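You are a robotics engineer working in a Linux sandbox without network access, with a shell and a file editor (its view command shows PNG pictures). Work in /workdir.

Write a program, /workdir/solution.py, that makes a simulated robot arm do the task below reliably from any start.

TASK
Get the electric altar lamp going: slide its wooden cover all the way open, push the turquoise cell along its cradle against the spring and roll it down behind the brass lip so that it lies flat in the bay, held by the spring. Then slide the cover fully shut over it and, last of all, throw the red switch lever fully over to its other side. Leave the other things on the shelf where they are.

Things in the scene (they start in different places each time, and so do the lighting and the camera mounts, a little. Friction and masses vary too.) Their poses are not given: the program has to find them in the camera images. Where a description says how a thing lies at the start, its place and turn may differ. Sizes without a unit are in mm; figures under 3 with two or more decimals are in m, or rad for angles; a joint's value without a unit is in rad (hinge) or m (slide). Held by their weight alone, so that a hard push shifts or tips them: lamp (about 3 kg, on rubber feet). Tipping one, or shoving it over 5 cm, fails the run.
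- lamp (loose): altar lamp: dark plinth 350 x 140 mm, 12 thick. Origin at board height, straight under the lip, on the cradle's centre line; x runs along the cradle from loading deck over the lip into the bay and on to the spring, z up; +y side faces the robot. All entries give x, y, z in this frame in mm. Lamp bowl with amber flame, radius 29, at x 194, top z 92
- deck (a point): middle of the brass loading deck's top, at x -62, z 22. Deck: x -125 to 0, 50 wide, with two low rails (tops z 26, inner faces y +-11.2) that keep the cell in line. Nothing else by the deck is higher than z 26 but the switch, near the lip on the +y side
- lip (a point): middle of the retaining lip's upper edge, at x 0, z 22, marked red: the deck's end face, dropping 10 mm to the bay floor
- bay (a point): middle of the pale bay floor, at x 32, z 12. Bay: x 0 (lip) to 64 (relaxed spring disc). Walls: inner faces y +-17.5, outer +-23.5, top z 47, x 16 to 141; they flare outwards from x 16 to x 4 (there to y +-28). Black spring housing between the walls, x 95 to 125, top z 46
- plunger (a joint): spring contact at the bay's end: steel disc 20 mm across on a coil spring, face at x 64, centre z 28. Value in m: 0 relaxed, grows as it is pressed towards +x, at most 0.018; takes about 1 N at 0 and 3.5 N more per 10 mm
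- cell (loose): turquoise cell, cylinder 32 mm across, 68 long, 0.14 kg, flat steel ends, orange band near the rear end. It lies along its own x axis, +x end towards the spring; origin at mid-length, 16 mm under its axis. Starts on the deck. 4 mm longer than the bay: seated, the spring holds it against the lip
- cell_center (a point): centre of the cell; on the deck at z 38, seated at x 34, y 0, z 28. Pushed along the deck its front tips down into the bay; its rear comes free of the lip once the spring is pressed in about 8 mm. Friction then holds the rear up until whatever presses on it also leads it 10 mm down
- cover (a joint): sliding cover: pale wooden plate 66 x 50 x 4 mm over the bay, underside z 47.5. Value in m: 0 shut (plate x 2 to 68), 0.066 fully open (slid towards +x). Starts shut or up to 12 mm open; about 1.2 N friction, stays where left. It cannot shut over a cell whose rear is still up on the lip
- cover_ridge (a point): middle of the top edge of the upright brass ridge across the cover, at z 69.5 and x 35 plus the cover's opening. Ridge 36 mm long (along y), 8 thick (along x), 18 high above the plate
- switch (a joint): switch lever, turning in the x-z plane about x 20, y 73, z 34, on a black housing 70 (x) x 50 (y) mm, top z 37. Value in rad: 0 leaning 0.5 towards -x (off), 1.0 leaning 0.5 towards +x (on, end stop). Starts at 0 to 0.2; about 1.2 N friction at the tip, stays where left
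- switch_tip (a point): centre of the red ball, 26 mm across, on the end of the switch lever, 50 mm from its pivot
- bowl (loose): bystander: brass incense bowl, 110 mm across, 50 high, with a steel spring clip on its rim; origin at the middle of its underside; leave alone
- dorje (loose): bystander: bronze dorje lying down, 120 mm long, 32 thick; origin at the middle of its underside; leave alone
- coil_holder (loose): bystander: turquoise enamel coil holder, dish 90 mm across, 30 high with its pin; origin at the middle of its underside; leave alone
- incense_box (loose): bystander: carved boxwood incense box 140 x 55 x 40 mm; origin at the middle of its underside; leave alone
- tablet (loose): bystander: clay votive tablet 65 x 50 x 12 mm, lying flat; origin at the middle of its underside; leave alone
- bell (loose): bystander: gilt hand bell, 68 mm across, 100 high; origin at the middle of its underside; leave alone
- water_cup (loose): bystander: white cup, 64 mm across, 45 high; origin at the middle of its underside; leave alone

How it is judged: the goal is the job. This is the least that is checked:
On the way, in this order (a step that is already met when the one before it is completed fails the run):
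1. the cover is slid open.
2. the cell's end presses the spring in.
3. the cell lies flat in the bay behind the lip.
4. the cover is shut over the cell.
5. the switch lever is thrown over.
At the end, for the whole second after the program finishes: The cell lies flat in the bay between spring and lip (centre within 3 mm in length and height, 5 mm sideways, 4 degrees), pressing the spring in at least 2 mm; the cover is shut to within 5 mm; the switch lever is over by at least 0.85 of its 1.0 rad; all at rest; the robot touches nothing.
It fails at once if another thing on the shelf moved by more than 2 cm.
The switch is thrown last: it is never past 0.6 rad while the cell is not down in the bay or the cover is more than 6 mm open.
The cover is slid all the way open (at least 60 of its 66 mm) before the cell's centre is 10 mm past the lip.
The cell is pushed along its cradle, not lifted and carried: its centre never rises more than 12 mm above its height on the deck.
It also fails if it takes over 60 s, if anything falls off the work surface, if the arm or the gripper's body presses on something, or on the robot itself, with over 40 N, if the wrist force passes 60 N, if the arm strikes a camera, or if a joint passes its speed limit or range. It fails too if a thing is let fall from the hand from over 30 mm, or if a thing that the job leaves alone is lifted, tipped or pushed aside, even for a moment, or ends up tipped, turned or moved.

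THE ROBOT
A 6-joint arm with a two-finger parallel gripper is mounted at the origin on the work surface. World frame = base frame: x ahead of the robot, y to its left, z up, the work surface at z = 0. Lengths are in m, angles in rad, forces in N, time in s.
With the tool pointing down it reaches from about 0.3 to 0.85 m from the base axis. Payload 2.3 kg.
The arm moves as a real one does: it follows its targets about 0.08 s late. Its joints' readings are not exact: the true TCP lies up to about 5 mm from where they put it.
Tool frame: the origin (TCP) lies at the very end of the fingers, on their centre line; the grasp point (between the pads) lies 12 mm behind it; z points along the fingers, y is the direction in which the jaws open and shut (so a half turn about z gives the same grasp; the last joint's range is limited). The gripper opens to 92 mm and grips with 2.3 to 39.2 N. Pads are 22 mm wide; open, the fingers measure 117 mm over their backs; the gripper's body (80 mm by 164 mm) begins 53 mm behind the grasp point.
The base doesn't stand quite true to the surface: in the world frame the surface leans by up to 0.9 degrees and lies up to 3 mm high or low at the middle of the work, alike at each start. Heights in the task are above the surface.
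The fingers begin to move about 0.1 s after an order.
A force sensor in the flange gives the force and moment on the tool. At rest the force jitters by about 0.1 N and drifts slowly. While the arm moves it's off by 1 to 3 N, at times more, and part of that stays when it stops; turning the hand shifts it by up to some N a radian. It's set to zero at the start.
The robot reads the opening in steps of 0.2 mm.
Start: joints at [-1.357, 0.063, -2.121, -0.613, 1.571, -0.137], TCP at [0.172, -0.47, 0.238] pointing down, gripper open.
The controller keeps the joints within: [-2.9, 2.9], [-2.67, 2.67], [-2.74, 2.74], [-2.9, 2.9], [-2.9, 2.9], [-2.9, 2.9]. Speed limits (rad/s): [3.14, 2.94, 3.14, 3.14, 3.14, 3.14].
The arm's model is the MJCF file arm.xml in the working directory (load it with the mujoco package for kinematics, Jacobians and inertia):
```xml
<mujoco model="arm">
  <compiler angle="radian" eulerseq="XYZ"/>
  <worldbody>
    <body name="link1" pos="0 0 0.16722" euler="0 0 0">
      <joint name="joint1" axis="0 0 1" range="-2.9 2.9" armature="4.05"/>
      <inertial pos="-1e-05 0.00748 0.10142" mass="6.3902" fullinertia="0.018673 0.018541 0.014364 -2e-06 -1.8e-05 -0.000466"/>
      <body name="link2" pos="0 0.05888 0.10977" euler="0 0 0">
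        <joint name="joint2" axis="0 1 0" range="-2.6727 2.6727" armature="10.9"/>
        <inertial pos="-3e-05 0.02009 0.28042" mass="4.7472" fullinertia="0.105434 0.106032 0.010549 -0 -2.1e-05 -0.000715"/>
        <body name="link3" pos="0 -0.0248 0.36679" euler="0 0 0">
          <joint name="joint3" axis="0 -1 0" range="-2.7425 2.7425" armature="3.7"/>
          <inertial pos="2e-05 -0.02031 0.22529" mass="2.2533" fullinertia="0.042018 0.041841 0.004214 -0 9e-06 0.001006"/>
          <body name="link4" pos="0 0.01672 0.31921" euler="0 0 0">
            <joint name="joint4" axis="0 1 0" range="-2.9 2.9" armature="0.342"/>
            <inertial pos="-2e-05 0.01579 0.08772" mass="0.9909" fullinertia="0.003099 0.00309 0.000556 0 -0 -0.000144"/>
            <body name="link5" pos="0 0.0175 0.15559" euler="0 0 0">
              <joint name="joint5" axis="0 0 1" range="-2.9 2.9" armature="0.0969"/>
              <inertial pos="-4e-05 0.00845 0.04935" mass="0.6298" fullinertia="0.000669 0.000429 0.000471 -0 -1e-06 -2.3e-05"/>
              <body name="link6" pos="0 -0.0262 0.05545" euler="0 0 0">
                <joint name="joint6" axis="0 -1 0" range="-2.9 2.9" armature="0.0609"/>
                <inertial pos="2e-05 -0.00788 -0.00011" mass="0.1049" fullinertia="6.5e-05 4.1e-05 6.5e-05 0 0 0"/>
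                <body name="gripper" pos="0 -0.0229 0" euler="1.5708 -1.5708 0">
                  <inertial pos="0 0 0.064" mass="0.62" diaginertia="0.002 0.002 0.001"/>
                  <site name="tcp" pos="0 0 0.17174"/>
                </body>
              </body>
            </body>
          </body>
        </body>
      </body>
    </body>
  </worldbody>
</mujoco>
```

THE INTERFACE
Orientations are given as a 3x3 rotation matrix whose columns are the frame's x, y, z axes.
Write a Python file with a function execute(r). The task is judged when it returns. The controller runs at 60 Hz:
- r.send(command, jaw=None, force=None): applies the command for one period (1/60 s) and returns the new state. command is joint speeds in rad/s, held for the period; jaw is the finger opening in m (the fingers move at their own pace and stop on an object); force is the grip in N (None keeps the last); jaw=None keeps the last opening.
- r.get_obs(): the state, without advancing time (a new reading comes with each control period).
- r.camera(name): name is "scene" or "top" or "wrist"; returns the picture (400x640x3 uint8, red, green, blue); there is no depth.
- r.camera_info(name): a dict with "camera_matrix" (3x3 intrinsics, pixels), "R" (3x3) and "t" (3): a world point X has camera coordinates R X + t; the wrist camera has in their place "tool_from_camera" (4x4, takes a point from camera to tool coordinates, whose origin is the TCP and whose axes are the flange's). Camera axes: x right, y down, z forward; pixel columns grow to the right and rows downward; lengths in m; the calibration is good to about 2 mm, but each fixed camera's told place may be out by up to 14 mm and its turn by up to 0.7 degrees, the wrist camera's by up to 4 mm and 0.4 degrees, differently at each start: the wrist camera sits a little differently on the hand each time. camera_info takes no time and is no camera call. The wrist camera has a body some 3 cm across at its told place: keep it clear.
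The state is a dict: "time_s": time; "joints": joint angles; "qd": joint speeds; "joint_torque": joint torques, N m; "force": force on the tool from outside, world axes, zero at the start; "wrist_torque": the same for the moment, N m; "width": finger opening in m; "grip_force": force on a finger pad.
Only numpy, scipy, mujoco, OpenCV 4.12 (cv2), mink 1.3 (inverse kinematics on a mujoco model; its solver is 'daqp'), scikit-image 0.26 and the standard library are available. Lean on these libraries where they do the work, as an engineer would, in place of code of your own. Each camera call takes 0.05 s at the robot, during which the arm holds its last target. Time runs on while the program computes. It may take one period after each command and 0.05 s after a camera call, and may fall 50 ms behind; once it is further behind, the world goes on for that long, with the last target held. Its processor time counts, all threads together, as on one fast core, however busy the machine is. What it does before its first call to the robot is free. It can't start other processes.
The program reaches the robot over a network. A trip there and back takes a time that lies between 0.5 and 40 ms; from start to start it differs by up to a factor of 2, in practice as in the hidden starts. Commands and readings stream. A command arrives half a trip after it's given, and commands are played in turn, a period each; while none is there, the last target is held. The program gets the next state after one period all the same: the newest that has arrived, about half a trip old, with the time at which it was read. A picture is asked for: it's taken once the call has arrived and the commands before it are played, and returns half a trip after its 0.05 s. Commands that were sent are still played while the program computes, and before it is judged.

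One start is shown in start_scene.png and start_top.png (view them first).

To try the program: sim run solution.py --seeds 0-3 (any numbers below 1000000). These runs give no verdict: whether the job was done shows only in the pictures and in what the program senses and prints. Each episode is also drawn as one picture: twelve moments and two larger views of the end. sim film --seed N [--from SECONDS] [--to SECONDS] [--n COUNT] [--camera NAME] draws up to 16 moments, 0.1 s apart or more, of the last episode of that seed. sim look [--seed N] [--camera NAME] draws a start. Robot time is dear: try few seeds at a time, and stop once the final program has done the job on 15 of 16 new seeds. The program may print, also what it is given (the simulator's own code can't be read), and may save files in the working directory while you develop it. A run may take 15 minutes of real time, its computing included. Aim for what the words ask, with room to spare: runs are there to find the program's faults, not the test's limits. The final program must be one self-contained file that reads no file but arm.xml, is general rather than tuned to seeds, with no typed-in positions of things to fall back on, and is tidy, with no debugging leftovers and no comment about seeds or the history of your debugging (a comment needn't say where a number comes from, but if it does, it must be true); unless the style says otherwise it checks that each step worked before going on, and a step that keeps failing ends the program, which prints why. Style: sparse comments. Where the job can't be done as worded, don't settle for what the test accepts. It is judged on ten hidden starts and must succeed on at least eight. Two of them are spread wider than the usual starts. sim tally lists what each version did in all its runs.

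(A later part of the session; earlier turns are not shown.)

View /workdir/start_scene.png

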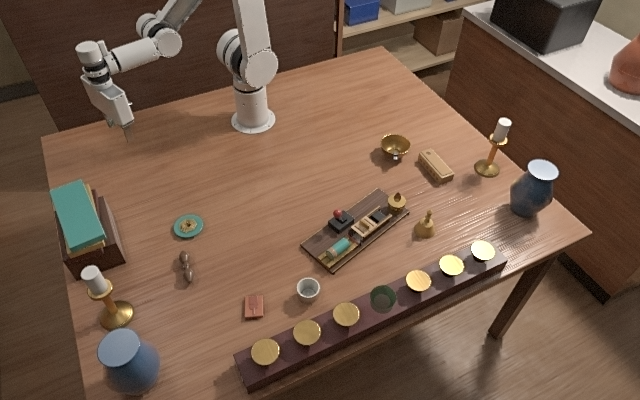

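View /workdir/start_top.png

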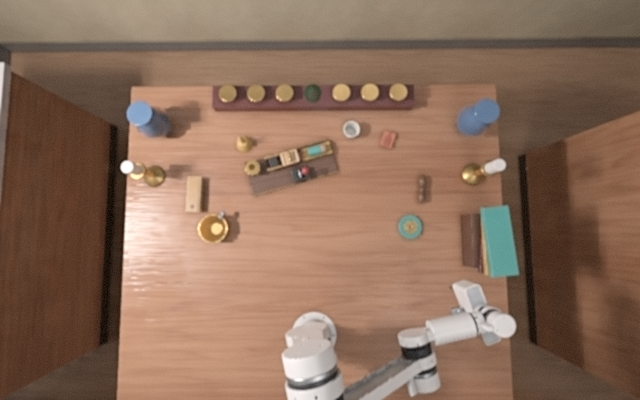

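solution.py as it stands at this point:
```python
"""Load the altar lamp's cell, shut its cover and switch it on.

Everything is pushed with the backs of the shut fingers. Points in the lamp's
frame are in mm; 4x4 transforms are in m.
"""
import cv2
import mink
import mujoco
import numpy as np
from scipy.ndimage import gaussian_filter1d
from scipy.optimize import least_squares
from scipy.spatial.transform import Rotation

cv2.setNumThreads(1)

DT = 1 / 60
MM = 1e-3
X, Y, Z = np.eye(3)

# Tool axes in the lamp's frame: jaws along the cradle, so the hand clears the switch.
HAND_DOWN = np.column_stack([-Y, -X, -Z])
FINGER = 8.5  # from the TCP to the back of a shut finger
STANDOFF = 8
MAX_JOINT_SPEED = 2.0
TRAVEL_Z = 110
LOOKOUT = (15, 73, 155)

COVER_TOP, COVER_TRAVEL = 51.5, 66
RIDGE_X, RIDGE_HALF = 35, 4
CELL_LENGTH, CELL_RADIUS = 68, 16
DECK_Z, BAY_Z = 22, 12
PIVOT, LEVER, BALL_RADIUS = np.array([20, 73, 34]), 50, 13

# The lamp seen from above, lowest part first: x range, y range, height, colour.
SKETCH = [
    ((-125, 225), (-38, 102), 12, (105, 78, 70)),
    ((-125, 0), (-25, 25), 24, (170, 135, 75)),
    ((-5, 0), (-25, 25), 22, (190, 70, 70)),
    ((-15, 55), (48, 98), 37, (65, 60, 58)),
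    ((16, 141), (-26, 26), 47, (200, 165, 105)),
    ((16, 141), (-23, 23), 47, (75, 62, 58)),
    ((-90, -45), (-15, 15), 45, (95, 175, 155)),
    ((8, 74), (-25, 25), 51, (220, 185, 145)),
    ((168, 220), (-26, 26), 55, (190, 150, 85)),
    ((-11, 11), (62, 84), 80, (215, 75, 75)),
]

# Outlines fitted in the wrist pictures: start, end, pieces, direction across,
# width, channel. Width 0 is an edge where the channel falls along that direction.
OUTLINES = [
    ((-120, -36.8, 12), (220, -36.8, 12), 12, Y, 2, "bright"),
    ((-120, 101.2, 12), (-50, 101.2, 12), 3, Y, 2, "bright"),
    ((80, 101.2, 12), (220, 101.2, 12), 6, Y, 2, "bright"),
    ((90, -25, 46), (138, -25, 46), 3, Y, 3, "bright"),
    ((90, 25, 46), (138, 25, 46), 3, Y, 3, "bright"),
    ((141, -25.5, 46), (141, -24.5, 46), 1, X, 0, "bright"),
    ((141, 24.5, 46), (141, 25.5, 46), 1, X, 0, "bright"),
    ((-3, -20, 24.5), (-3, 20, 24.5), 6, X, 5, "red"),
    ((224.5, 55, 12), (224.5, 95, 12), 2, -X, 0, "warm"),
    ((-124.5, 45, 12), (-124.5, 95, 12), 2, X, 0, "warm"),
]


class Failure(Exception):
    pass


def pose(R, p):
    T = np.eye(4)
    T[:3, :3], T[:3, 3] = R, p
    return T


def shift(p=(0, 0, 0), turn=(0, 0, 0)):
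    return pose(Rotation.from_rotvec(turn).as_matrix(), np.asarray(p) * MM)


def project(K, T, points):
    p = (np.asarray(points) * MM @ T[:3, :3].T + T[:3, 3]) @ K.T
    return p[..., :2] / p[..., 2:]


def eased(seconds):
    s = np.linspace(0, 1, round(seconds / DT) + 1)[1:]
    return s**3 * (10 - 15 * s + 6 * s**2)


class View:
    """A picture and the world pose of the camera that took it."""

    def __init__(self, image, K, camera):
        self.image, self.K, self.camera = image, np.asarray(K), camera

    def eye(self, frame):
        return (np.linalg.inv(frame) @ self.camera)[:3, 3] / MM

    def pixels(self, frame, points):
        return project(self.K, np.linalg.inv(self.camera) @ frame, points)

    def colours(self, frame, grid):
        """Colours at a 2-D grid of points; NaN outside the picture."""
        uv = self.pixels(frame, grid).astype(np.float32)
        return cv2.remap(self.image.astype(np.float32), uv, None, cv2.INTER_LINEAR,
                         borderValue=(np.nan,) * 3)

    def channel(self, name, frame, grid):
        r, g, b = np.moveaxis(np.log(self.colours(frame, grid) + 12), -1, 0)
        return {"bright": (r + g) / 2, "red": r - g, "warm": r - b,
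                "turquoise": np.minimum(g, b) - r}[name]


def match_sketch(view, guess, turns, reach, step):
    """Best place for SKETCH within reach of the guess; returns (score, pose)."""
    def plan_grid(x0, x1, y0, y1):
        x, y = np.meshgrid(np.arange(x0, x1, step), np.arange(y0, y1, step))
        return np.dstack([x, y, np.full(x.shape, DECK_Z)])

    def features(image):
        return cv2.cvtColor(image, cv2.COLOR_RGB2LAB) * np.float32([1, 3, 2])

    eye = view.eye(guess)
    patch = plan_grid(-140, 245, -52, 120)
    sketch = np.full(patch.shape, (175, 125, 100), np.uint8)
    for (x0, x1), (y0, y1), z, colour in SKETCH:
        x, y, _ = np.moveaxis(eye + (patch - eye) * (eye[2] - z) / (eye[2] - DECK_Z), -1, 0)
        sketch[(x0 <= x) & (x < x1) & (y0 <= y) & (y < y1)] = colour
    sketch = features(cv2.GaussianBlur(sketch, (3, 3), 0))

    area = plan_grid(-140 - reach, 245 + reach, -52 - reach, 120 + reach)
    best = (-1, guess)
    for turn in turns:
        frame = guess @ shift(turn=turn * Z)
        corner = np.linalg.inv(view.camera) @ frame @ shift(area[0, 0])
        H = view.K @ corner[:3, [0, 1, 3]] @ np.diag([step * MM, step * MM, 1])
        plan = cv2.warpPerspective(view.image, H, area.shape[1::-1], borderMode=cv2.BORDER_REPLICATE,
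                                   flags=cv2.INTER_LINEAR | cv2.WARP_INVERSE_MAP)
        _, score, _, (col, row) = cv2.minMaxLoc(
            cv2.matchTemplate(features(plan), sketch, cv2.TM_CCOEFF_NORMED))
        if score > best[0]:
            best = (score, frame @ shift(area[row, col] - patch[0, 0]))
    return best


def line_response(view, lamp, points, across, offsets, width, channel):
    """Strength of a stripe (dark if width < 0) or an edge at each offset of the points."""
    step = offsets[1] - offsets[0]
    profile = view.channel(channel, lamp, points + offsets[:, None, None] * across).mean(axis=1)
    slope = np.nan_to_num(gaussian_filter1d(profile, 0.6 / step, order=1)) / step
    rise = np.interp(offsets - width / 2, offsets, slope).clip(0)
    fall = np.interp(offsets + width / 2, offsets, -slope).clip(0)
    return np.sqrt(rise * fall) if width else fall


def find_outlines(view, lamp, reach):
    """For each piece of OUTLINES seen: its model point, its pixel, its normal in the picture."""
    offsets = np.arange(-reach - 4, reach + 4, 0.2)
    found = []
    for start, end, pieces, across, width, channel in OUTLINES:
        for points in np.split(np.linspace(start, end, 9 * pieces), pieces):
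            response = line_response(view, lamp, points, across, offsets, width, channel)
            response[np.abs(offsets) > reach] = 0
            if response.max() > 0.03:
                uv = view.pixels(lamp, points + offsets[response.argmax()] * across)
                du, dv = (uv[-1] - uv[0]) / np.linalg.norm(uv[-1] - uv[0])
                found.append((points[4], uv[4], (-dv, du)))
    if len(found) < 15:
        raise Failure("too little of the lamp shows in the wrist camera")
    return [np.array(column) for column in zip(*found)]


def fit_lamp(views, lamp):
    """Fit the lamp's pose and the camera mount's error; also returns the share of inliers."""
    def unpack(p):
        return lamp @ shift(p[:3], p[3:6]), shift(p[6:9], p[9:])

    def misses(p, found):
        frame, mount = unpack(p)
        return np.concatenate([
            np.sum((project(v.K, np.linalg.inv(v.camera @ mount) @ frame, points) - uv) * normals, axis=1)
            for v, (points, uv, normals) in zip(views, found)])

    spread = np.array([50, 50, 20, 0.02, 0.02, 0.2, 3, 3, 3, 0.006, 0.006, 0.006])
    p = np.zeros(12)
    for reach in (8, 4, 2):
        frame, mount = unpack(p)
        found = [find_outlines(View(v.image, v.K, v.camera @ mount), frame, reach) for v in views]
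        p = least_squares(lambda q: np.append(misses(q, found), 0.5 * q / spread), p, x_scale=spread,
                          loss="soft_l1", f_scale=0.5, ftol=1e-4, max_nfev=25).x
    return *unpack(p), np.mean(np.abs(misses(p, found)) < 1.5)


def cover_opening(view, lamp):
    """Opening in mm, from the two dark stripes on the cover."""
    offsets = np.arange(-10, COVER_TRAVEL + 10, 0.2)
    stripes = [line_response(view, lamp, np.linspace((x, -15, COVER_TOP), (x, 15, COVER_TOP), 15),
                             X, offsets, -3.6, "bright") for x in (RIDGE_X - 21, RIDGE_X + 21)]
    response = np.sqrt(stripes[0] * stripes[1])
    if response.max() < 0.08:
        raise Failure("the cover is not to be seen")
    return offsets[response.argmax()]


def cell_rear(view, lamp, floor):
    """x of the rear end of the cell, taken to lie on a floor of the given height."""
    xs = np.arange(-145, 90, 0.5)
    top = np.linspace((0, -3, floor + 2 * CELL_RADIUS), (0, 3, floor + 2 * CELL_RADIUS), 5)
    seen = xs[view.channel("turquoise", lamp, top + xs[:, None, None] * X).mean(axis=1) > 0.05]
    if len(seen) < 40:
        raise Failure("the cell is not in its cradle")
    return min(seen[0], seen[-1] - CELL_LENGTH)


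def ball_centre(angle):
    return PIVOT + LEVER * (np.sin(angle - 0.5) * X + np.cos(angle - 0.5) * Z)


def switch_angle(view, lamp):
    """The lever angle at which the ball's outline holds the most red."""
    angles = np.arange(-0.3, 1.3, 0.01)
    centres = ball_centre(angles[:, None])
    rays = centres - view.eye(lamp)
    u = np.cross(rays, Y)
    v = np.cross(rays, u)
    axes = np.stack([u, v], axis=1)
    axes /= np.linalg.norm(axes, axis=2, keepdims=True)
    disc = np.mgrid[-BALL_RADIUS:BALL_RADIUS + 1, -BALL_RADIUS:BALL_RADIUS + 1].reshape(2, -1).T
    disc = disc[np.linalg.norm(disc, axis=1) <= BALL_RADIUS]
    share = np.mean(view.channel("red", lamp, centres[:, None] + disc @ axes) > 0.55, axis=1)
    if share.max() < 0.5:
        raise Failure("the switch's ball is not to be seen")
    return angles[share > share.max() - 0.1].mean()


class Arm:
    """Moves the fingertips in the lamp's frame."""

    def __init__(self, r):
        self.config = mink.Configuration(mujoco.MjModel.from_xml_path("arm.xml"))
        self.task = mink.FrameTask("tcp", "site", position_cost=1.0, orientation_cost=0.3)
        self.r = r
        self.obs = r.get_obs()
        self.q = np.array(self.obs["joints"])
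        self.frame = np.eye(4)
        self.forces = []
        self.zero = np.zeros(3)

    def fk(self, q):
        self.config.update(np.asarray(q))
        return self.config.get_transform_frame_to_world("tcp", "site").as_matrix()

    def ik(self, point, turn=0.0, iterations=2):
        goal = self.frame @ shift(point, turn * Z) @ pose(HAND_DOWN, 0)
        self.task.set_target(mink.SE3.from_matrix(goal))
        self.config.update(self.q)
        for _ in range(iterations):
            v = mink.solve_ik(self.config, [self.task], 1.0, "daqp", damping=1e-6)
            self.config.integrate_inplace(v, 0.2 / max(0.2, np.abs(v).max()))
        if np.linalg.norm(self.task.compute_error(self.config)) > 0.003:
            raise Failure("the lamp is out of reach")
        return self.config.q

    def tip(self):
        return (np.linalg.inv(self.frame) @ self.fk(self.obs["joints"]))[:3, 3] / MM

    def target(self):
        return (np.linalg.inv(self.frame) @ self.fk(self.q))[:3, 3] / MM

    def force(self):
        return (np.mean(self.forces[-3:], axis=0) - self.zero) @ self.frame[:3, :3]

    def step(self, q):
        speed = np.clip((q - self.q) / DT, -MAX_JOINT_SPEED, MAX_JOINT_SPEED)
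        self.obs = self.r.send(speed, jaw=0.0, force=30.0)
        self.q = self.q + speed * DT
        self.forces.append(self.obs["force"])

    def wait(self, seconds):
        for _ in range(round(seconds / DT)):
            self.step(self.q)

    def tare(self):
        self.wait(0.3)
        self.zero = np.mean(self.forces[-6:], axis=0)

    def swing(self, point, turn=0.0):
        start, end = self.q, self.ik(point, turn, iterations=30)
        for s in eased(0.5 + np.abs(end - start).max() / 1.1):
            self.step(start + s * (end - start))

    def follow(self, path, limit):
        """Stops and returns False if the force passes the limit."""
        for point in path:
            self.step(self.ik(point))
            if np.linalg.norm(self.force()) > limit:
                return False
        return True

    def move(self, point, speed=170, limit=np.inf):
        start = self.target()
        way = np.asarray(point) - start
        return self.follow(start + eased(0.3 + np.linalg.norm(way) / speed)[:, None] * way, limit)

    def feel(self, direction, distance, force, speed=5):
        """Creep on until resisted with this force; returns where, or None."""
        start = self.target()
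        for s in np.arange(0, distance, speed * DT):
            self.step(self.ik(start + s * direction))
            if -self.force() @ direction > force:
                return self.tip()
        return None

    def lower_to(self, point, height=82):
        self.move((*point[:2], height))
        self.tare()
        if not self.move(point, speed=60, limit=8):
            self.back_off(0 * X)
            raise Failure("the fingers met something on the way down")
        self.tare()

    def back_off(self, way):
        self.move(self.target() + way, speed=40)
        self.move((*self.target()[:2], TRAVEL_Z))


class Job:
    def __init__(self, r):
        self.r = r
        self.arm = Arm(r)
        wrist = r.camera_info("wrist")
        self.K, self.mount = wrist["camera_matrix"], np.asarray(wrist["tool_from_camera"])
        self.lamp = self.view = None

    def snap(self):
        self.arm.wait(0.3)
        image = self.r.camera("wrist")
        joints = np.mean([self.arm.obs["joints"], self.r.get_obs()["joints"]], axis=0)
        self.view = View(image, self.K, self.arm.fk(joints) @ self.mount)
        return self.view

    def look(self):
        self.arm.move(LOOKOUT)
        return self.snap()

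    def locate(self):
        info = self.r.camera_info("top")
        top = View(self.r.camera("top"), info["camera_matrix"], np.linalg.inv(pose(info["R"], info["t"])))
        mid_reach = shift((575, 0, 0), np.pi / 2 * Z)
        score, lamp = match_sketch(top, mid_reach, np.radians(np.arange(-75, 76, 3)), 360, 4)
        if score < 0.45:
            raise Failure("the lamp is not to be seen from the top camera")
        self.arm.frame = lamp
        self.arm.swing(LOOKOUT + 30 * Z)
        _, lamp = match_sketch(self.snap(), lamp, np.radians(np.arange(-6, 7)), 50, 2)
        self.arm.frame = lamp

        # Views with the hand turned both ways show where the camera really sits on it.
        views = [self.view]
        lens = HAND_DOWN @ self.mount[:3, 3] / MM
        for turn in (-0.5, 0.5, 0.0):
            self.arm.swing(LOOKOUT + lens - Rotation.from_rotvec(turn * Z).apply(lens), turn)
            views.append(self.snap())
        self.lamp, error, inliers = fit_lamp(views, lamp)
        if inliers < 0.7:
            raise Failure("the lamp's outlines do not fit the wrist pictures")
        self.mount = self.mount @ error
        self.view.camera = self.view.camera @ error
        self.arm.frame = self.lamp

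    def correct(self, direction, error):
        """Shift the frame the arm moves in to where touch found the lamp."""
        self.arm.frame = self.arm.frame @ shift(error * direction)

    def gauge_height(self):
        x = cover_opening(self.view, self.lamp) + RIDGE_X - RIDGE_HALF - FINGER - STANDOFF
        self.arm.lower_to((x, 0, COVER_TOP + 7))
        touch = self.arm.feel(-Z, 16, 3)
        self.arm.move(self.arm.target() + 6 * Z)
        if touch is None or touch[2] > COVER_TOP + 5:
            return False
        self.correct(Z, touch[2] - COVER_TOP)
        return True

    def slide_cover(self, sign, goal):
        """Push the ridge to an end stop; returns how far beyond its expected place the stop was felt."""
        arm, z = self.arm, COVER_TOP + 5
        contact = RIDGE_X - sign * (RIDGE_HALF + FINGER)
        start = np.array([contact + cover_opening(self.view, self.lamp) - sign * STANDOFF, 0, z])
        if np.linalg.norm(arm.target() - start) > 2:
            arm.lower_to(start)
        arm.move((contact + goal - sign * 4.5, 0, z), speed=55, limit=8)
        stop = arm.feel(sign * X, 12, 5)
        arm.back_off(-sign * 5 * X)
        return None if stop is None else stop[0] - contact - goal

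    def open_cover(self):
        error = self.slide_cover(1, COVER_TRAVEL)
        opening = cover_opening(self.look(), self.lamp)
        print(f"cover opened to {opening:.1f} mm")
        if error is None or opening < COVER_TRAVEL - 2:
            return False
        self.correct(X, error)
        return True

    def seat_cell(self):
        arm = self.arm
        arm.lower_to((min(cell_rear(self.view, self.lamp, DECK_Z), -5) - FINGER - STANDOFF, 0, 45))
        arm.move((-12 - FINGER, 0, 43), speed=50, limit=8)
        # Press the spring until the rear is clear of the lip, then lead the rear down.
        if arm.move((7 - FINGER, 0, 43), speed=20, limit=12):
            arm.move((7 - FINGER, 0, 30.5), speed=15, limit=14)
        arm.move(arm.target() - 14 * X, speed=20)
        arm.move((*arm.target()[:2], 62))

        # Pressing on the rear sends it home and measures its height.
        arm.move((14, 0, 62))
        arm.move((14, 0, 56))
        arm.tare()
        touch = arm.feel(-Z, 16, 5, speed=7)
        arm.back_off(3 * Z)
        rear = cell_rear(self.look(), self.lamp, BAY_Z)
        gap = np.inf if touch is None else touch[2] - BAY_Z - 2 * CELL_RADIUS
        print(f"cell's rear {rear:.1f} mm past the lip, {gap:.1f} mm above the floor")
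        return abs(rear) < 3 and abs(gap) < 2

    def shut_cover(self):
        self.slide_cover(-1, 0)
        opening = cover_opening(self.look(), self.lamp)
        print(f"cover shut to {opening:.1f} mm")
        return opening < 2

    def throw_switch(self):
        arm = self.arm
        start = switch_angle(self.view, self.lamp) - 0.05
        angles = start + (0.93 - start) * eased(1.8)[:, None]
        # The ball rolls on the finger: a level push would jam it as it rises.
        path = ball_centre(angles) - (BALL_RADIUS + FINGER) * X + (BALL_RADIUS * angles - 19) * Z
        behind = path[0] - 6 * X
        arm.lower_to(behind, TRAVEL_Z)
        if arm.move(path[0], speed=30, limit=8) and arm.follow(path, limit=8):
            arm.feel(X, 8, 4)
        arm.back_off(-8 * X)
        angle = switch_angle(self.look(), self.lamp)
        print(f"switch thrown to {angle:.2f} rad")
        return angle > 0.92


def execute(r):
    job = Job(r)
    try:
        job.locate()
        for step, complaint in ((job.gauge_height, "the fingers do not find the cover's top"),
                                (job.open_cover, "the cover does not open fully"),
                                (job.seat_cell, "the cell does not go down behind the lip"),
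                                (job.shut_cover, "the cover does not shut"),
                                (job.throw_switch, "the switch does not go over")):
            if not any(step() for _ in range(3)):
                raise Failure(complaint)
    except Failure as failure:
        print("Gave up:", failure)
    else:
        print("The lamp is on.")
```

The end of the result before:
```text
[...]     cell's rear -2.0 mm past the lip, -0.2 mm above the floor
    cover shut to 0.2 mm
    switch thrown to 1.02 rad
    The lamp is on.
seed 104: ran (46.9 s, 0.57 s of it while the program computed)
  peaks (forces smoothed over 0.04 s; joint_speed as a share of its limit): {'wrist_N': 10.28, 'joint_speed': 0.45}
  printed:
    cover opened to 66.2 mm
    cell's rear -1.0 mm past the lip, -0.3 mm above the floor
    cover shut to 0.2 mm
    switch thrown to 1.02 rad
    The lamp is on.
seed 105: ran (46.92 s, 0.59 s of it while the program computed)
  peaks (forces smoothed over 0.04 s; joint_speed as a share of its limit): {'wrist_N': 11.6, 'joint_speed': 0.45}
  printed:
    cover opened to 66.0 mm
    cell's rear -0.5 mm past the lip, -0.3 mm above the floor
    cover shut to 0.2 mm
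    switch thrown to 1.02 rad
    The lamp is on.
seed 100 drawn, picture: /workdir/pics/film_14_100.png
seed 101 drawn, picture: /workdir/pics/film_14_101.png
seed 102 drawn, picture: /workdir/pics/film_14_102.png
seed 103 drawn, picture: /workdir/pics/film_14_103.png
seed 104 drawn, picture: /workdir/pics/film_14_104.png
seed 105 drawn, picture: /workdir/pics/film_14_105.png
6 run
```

```bash
cd /workdir; sim film --seed 103 --from 29.6 --to 30.6 --n 4 --camera wrist | awk '{print $2}' | xargs -I{} cp {} m.png
```

View /workdir/m.png

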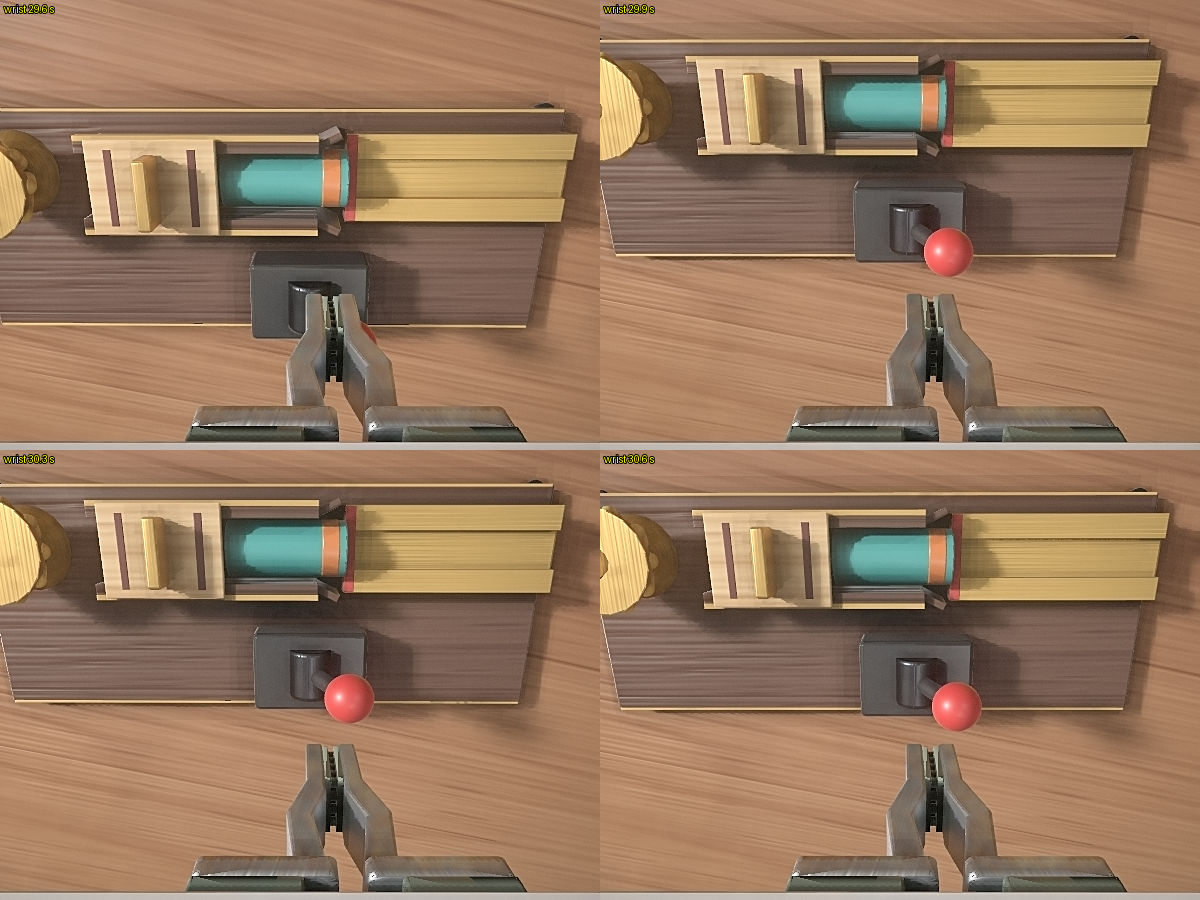

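```bash
cd /workdir; python - <<'E'
s=open('solution.py').read()
a="    return min(seen[0], seen[-1] - CELL_LENGTH)\n"
assert s.count(a)==1
s=s.replace(a,'''    # The thin ring behind the orange band can be missed; the front end serves then.
    ring_seen = np.diff(seen[:20]).max() > 4
    return seen[0] if ring_seen else min(seen[0], seen[-1] - CELL_LENGTH)
''')
open('solution.py','w').write(s)
E
python - <<'E'
import pickle,glob
from solution import *
for f in glob.glob('data/r_*.pkl'):
    d=pickle.load(open(f,'rb'));V=[View(*v) for v in d['views']]
    print(cell_rear(V[4],d['lamp'],22),cell_rear(V[5],d['lamp'],12))
E
sim run solution.py --seeds 200-207
```

```text
-99.5 0.5
-118.0 0.5
-109.5 1.0
seed 200: ran (46.61 s, 0.62 s of it while the program computed)
  peaks (forces smoothed over 0.04 s; joint_speed as a share of its limit): {'wrist_N': 8.91, 'joint_speed': 0.45}
  printed:
    cover opened to 65.8 mm
    cell's rear 0.5 mm past the lip, -0.3 mm above the floor
    cover shut to -0.2 mm
    switch thrown to 1.02 rad
    The lamp is on.
seed 201: ran (45.75 s, 0.64 s of it while the program computed)
  peaks (forces smoothed over 0.04 s; joint_speed as a share of its limit): {'wrist_N': 9.49, 'joint_speed': 0.43}
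  printed:
    cover opened to 66.0 mm
    cell's rear 0.5 mm past the lip, -0.2 mm above the floor
    cover shut to 0.2 mm
    switch thrown to 1.02 rad
    The lamp is on.
seed 202: ran (46.59 s, 0.65 s of it while the program computed)
  peaks (forces smoothed over 0.04 s; joint_speed as a share of its limit): {'wrist_N': 10.98, 'joint_speed': 0.45}
  printed:
    cover opened to 66.0 mm
    cell's rear 0.5 mm past the lip, -0.3 mm above the floor
    cover shut to 0.2 mm
    switch thrown to 1.03 rad
    The lamp is on.
seed 203: ran (46.18 s, 0.62 s of it while the program computed)
  peaks (forces smoothed over 0.04 s; joint_speed as a share of its limit): {'wrist_N': 9.34, 'joint_speed': 0.48}
  printed:
    cover opened to 66.0 mm
    cell's rear 0.5 mm past the lip, -0.2 mm above the floor
    cover shut to -0.0 mm
    switch thrown to 1.01 rad
    The lamp is on.
seed 204: ran (46.84 s, 0.6 s of it while the program computed)
  peaks (forces smoothed over 0.04 s; joint_speed as a share of its limit): {'wrist_N': 9.99, 'joint_speed': 0.47}
  printed:
    cover opened to 66.0 mm
    cell's rear 0.5 mm past the lip, -0.2 mm above the floor
    cover shut to 0.2 mm
    switch thrown to 1.02 rad
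    The lamp is on.
seed 205: ran (46.82 s, 0.64 s of it while the program computed)
  peaks (forces smoothed over 0.04 s; joint_speed as a share of its limit): {'wrist_N': 10.91, 'joint_speed': 0.44}
  printed:
    cover opened to 66.0 mm
    cell's rear 0.5 mm past the lip, -0.3 mm above the floor
    cover shut to 0.2 mm
    switch thrown to 1.02 rad
    The lamp is on.
seed 206: ran (46.03 s, 0.59 s of it while the program computed)
  peaks (forces smoothed over 0.04 s; joint_speed as a share of its limit): {'wrist_N': 9.18, 'joint_speed': 0.46}
  printed:
    cover opened to 66.0 mm
    cell's rear 0.5 mm past the lip, -0.3 mm above the floor
    cover shut to 0.2 mm
    switch thrown to 1.02 rad
    The lamp is on.
seed 207: ran (46.47 s, 0.62 s of it while the program computed)
  peaks (forces smoothed over 0.04 s; joint_speed as a share of its limit): {'wrist_N': 11.1, 'joint_speed': 0.48}
  printed:
    cover opened to 65.6 mm
    cell's rear 0.0 mm past the lip, -0.2 mm above the floor
    cover shut to -0.4 mm
    switch thrown to 1.00 rad
    The lamp is on.
seed 200 drawn, picture: /workdir/pics/film_22_200.png
seed 201 drawn, picture: /workdir/pics/film_22_201.png
seed 202 drawn, picture: /workdir/pics/film_22_202.png
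seed 203 drawn, picture: /workdir/pics/film_22_203.png
seed 204 drawn, picture: /workdir/pics/film_22_204.png
seed 205 drawn, picture: /workdir/pics/film_22_205.png
seed 206 drawn, picture: /workdir/pics/film_22_206.png
seed 207 drawn, picture: /workdir/pics/film_22_207.png
8 run
```

```bash
cd /workdir; sim run solution.py --seeds 208-215 | grep -v drawn; python - <<'E'
import cv2,glob,numpy as np
F=[cv2.imread(glob.glob(f'pics/film_*_{s}.png')[0]) for s in range(200,216)]
w=[cv2.resize(f[675:,:600],(360,270),interpolation=cv2.INTER_AREA) for f in F]
cv2.imwrite('m.png',np.vstack([np.hstack(w[i:i+4]) for i in range(0,16,4)]))
w=[np.hstack([f[450:675,900:],np.clip(cv2.absdiff(f[:225,:300],f[450:675,900:]).astype(int)*4,0,255).astype(np.uint8)]) for f in F]
w+=[w[0]*0]*2
cv2.imwrite('n.png',np.vstack([np.hstack(w[i:i+3]) for i in range(0,18,3)]))
E
sim tally; sed -n 325,470p solution.py
```

View /workdir/m.png

View /workdir/n.png

```text
seed 208: ran (46.9 s, 0.61 s of it while the program computed)
  peaks (forces smoothed over 0.04 s; joint_speed as a share of its limit): {'wrist_N': 8.56, 'joint_speed': 0.45}
  printed:
    cover opened to 66.0 mm
    cell's rear 0.5 mm past the lip, -0.3 mm above the floor
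    cover shut to -0.0 mm
    switch thrown to 1.01 rad
    The lamp is on.
seed 209: ran (47.33 s, 0.51 s of it while the program computed)
  peaks (forces smoothed over 0.04 s; joint_speed as a share of its limit): {'wrist_N': 10.26, 'joint_speed': 0.45}
  printed:
    cover opened to 66.0 mm
    cell's rear 0.5 mm past the lip, -0.3 mm above the floor
    cover shut to -0.0 mm
    switch thrown to 1.02 rad
    The lamp is on.
seed 210: ran (47.08 s, 0.63 s of it while the program computed)
  peaks (forces smoothed over 0.04 s; joint_speed as a share of its limit): {'wrist_N': 9.34, 'joint_speed': 0.44}
  printed:
    cover opened to 66.0 mm
    cell's rear 0.5 mm past the lip, -0.2 mm above the floor
    cover shut to 0.2 mm
    switch thrown to 1.02 rad
    The lamp is on.
seed 211: ran (46.93 s, 0.62 s of it while the program computed)
  peaks (forces smoothed over 0.04 s; joint_speed as a share of its limit): {'wrist_N': 8.64, 'joint_speed': 0.44}
  printed:
    cover opened to 66.0 mm
    cell's rear 0.5 mm past the lip, -0.3 mm above the floor
    cover shut to 0.2 mm
    switch thrown to 1.02 rad
    The lamp is on.
seed 212: ran (47.0 s, 0.62 s of it while the program computed)
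  peaks (forces smoothed over 0.04 s; joint_speed as a share of its limit): {'wrist_N': 8.31, 'joint_speed': 0.44}
  printed:
    cover opened to 66.0 mm
    cell's rear 0.5 mm past the lip, -0.3 mm above the floor
    cover shut to -0.0 mm
    switch thrown to 1.03 rad
    The lamp is on.
seed 213: ran (47.09 s, 0.6 s of it while the program computed)
  peaks (forces smoothed over 0.04 s; joint_speed as a share of its limit): {'wrist_N': 10.0, 'joint_speed': 0.47}
  printed:
    cover opened to 66.0 mm
    cell's rear 0.5 mm past the lip, -0.3 mm above the floor
    cover shut to -0.0 mm
    switch thrown to 1.02 rad
    The lamp is on.
seed 214: ran (46.18 s, 0.62 s of it while the program computed)
  peaks (forces smoothed over 0.04 s; joint_speed as a share of its limit): {'wrist_N': 8.29, 'joint_speed': 0.44}
  printed:
    cover opened to 66.0 mm
    cell's rear 0.0 mm past the lip, -0.3 mm above the floor
    cover shut to -0.0 mm
    switch thrown to 1.02 rad
    The lamp is on.
seed 215: ran (46.23 s, 0.62 s of it while the program computed)
  peaks (forces smoothed over 0.04 s; joint_speed as a share of its limit): {'wrist_N': 10.53, 'joint_speed': 0.44}
  printed:
    cover opened to 65.8 mm
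    cell's rear 0.0 mm past the lip, -0.2 mm above the floor
    cover shut to -0.2 mm
    switch thrown to 1.01 rad
    The lamp is on.
8 run
version 1, probe.py: 1 runs, on seeds 0; peak wrist force 0 N, highest fall 0 mm, largest shift of a thing to be left alone 0 mm
version 2, collect.py: 3 runs, on seeds 1-3; peak wrist force 1 N, highest fall 0 mm, largest shift of a thing to be left alone 0 mm
version 3, dev.py: 1 runs, on seeds 1; peak wrist force 14 N, highest fall 0 mm, largest shift of a thing to be left alone 0 mm
version 4, dev.py: 3 runs, on seeds 1-3; peak wrist force 11 N, highest fall 0 mm, largest shift of a thing to be left alone 0 mm
version 5, solution.py: 6 runs, on seeds 100-105; peak wrist force 12 N, highest fall 0 mm, largest shift of a thing to be left alone 0 mm
version 6, solution.py as it stands: 16 runs, on seeds 200-215; peak wrist force 11 N, highest fall 0 mm, largest shift of a thing to be left alone 0 mm


class Job:
    def __init__(self, r):
        self.r = r
        self.arm = Arm(r)
        wrist = r.camera_info("wrist")
        self.K, self.mount = wrist["camera_matrix"], np.asarray(wrist["tool_from_camera"])
        self.lamp = self.view = None

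    def snap(self):
        self.arm.wait(0.3)
        image = self.r.camera("wrist")
        joints = np.mean([self.arm.obs["joints"], self.r.get_obs()["joints"]], axis=0)
        self.view = View(image, self.K, self.arm.fk(joints) @ self.mount)
        return self.view

    def look(self):
        self.arm.move(LOOKOUT)
        return self.snap()

    def locate(self):
        info = self.r.camera_info("top")
        top = View(self.r.camera("top"), info["camera_matrix"], np.linalg.inv(pose(info["R"], info["t"])))
        mid_reach = shift((575, 0, 0), np.pi / 2 * Z)
        score, lamp = match_sketch(top, mid_reach, np.radians(np.arange(-75, 76, 3)), 360, 4)
        if score < 0.45:
            raise Failure("the lamp is not to be seen from the top camera")
        self.arm.frame = lamp
        self.arm.swing(LOOKOUT + 30 * Z)
        _, lamp = match_sketch(self.snap(), lamp, np.radians(np.arange(-6, 7)), 50, 2)
        self.arm.frame = lamp

        # Views with the hand turned both ways show where the camera really sits on it.
        views = [self.view]
        lens = HAND_DOWN @ self.mount[:3, 3] / MM
        for turn in (-0.5, 0.5, 0.0):
            self.arm.swing(LOOKOUT + lens - Rotation.from_rotvec(turn * Z).apply(lens), turn)
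            views.append(self.snap())
        self.lamp, error, inliers = fit_lamp(views, lamp)
        if inliers < 0.7:
            raise Failure("the lamp's outlines do not fit the wrist pictures")
        self.mount = self.mount @ error
        self.view.camera = self.view.camera @ error
        self.arm.frame = self.lamp

    def correct(self, direction, error):
        """Shift the frame the arm moves in to where touch found the lamp."""
        self.arm.frame = self.arm.frame @ shift(error * direction)

    def gauge_height(self):
        x = cover_opening(self.view, self.lamp) + RIDGE_X - RIDGE_HALF - FINGER - STANDOFF
        self.arm.lower_to((x, 0, COVER_TOP + 7))
        touch = self.arm.feel(-Z, 16, 3)
        self.arm.move(self.arm.target() + 6 * Z)
        if touch is None or touch[2] > COVER_TOP + 5:
            return False
        self.correct(Z, touch[2] - COVER_TOP)
        return True

    def slide_cover(self, sign, goal):
        """Push the ridge to an end stop; returns how far beyond its expected place the stop was felt."""
        arm, z = self.arm, COVER_TOP + 5
        contact = RIDGE_X - sign * (RIDGE_HALF + FINGER)
        start = np.array([contact + cover_opening(self.view, self.lamp) - sign * STANDOFF, 0, z])
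        if np.linalg.norm(arm.target() - start) > 2:
            arm.lower_to(start)
        arm.move((contact + goal - sign * 4.5, 0, z), speed=55, limit=8)
        stop = arm.feel(sign * X, 12, 5)
        arm.back_off(-sign * 5 * X)
        return None if stop is None else stop[0] - contact - goal

    def open_cover(self):
        error = self.slide_cover(1, COVER_TRAVEL)
        opening = cover_opening(self.look(), self.lamp)
        print(f"cover opened to {opening:.1f} mm")
        if error is None or opening < COVER_TRAVEL - 2:
            return False
        self.correct(X, error)
        return True

    def seat_cell(self):
        arm = self.arm
        arm.lower_to((min(cell_rear(self.view, self.lamp, DECK_Z), -5) - FINGER - STANDOFF, 0, 45))
        arm.move((-12 - FINGER, 0, 43), speed=50, limit=8)
        # Press the spring until the rear is clear of the lip, then lead the rear down.
        if arm.move((7 - FINGER, 0, 43), speed=20, limit=12):
            arm.move((7 - FINGER, 0, 30.5), speed=15, limit=14)
        arm.move(arm.target() - 14 * X, speed=20)
        arm.move((*arm.target()[:2], 62))

        # Pressing on the rear sends it home and measures its height.
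        arm.move((14, 0, 62))
        arm.move((14, 0, 56))
        arm.tare()
        touch = arm.feel(-Z, 16, 5, speed=7)
        arm.back_off(3 * Z)
        rear = cell_rear(self.look(), self.lamp, BAY_Z)
        gap = np.inf if touch is None else touch[2] - BAY_Z - 2 * CELL_RADIUS
        print(f"cell's rear {rear:.1f} mm past the lip, {gap:.1f} mm above the floor")
        return abs(rear) < 3 and abs(gap) < 2

    def shut_cover(self):
        self.slide_cover(-1, 0)
        opening = cover_opening(self.look(), self.lamp)
        print(f"cover shut to {opening:.1f} mm")
        return opening < 2

    def throw_switch(self):
        arm = self.arm
        start = switch_angle(self.view, self.lamp) - 0.05
        angles = start + (0.93 - start) * eased(1.8)[:, None]
        # The ball rolls on the finger: a level push would jam it as it rises.
        path = ball_centre(angles) - (BALL_RADIUS + FINGER) * X + (BALL_RADIUS * angles - 19) * Z
        behind = path[0] - 6 * X
        arm.lower_to(behind, TRAVEL_Z)
        if arm.move(path[0], speed=30, limit=8) and arm.follow(path, limit=8):
            arm.feel(X, 8, 4)
        arm.back_off(-8 * X)
        angle = switch_angle(self.look(), self.lamp)
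        print(f"switch thrown to {angle:.2f} rad")
        return angle > 0.92


def execute(r):
    job = Job(r)
    try:
        job.locate()
        for step, complaint in ((job.gauge_height, "the fingers do not find the cover's top"),
                                (job.open_cover, "the cover does not open fully"),
                                (job.seat_cell, "the cell does not go down behind the lip"),
                                (job.shut_cover, "the cover does not shut"),
                                (job.throw_switch, "the switch does not go over")):
            if not any(step() for _ in range(3)):
                raise Failure(complaint)
    except Failure as failure:
        print("Gave up:", failure)
    else:
        print("The lamp is on.")
```

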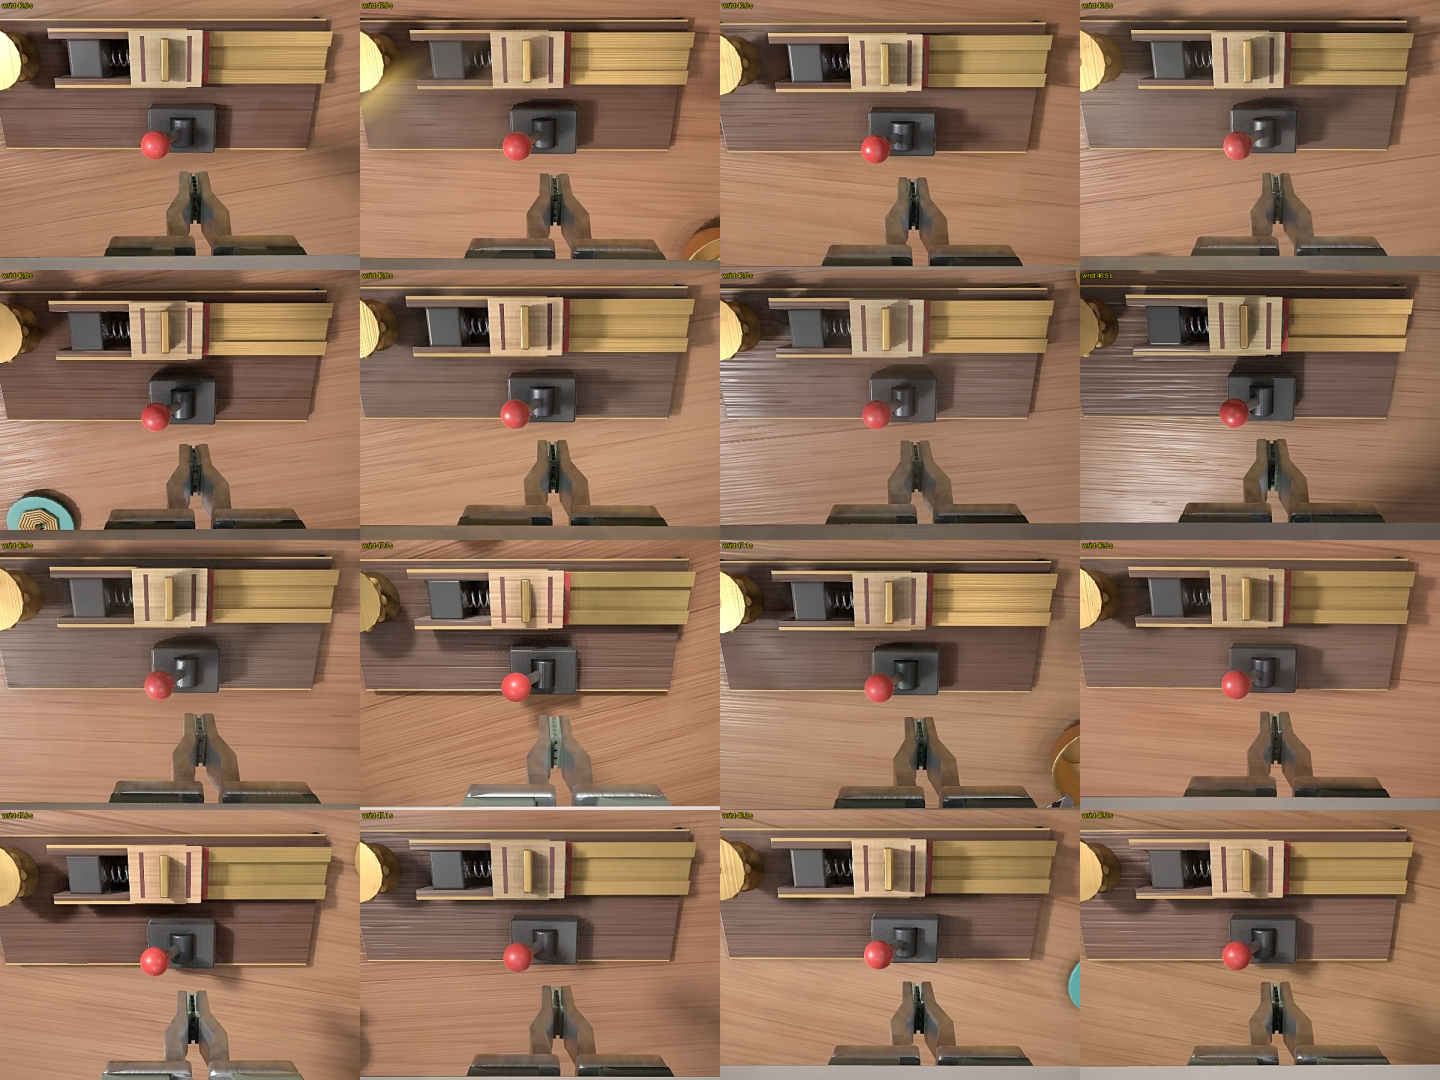

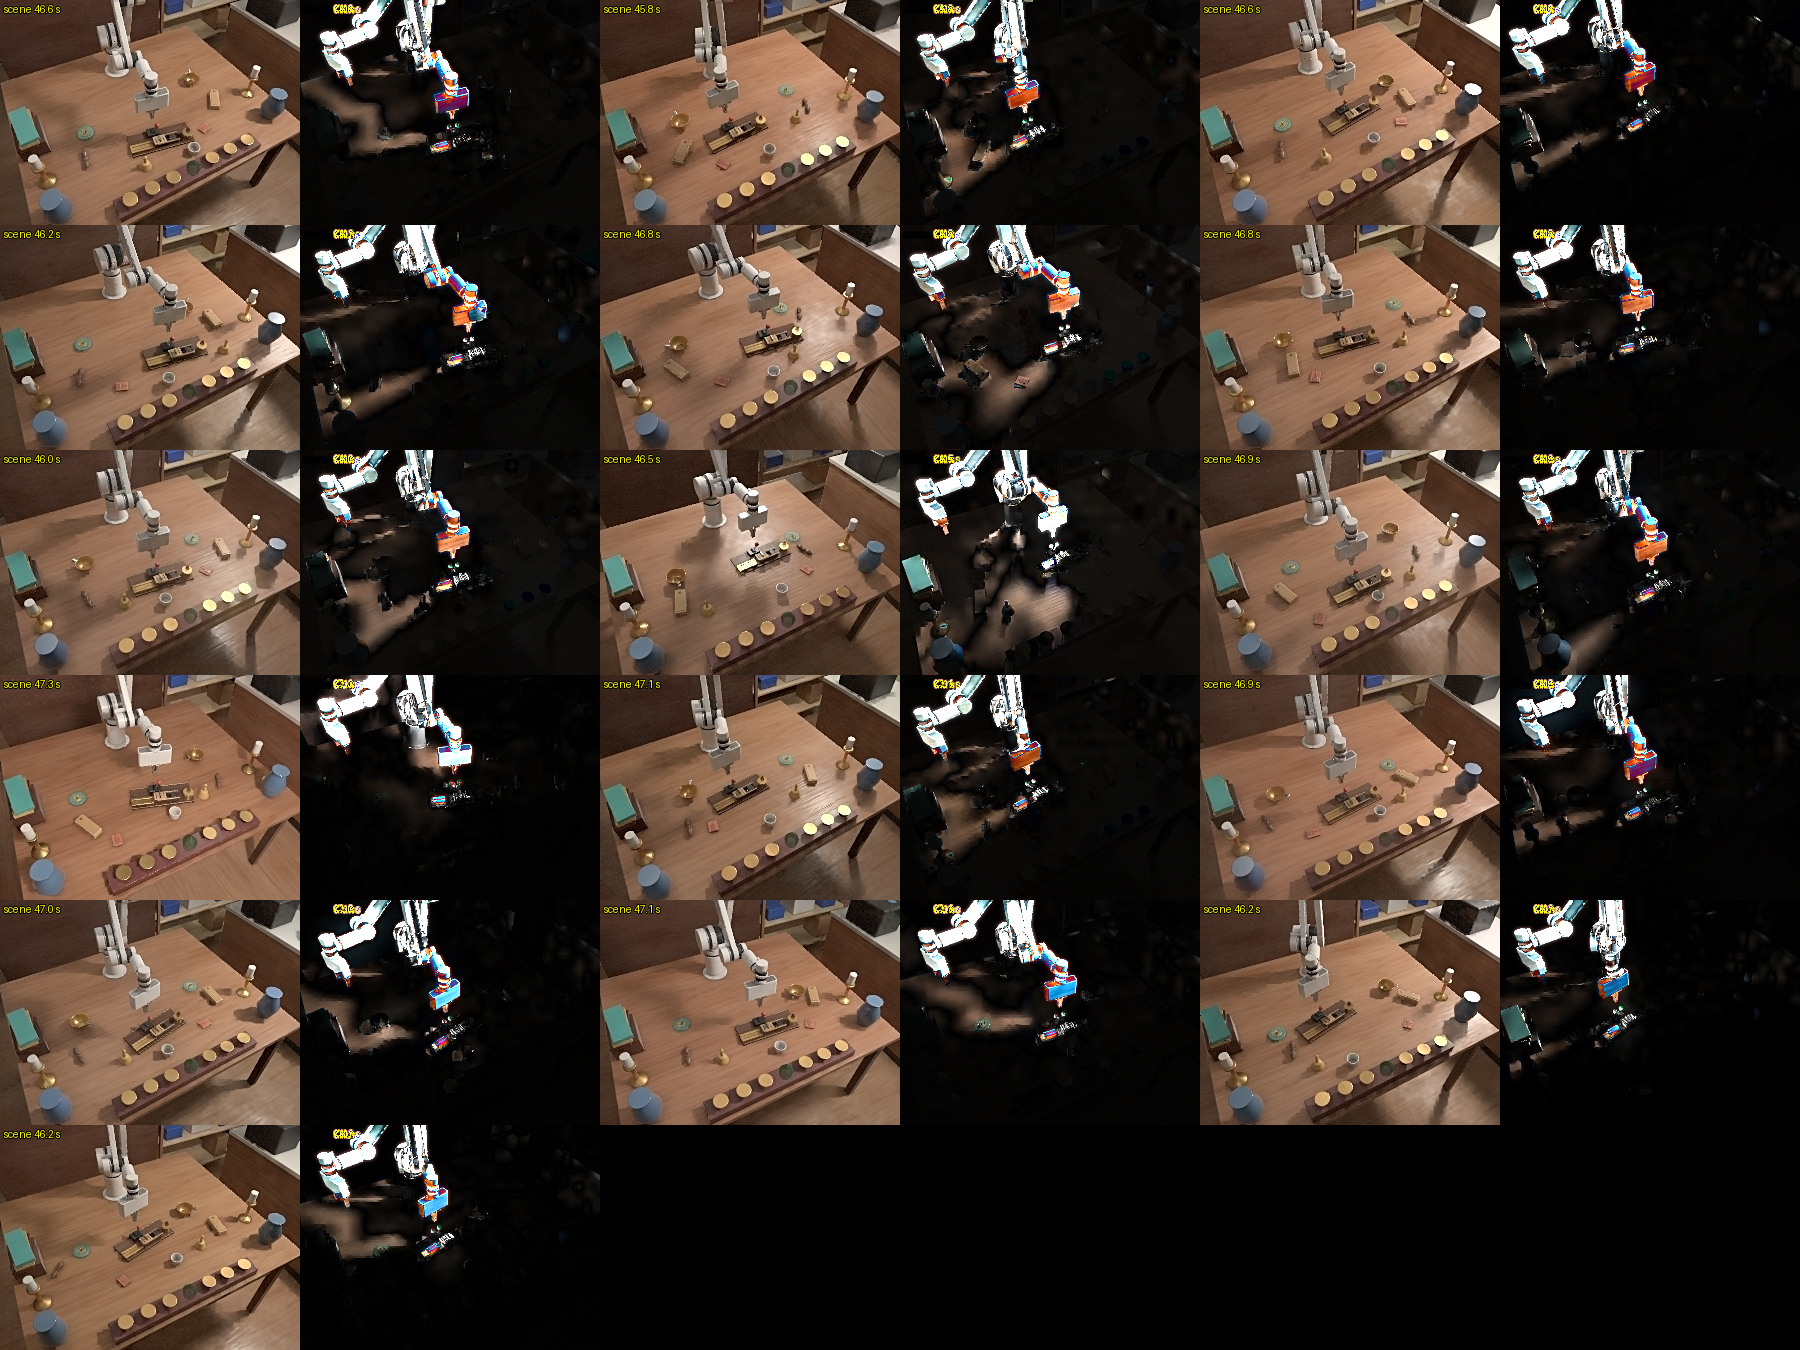

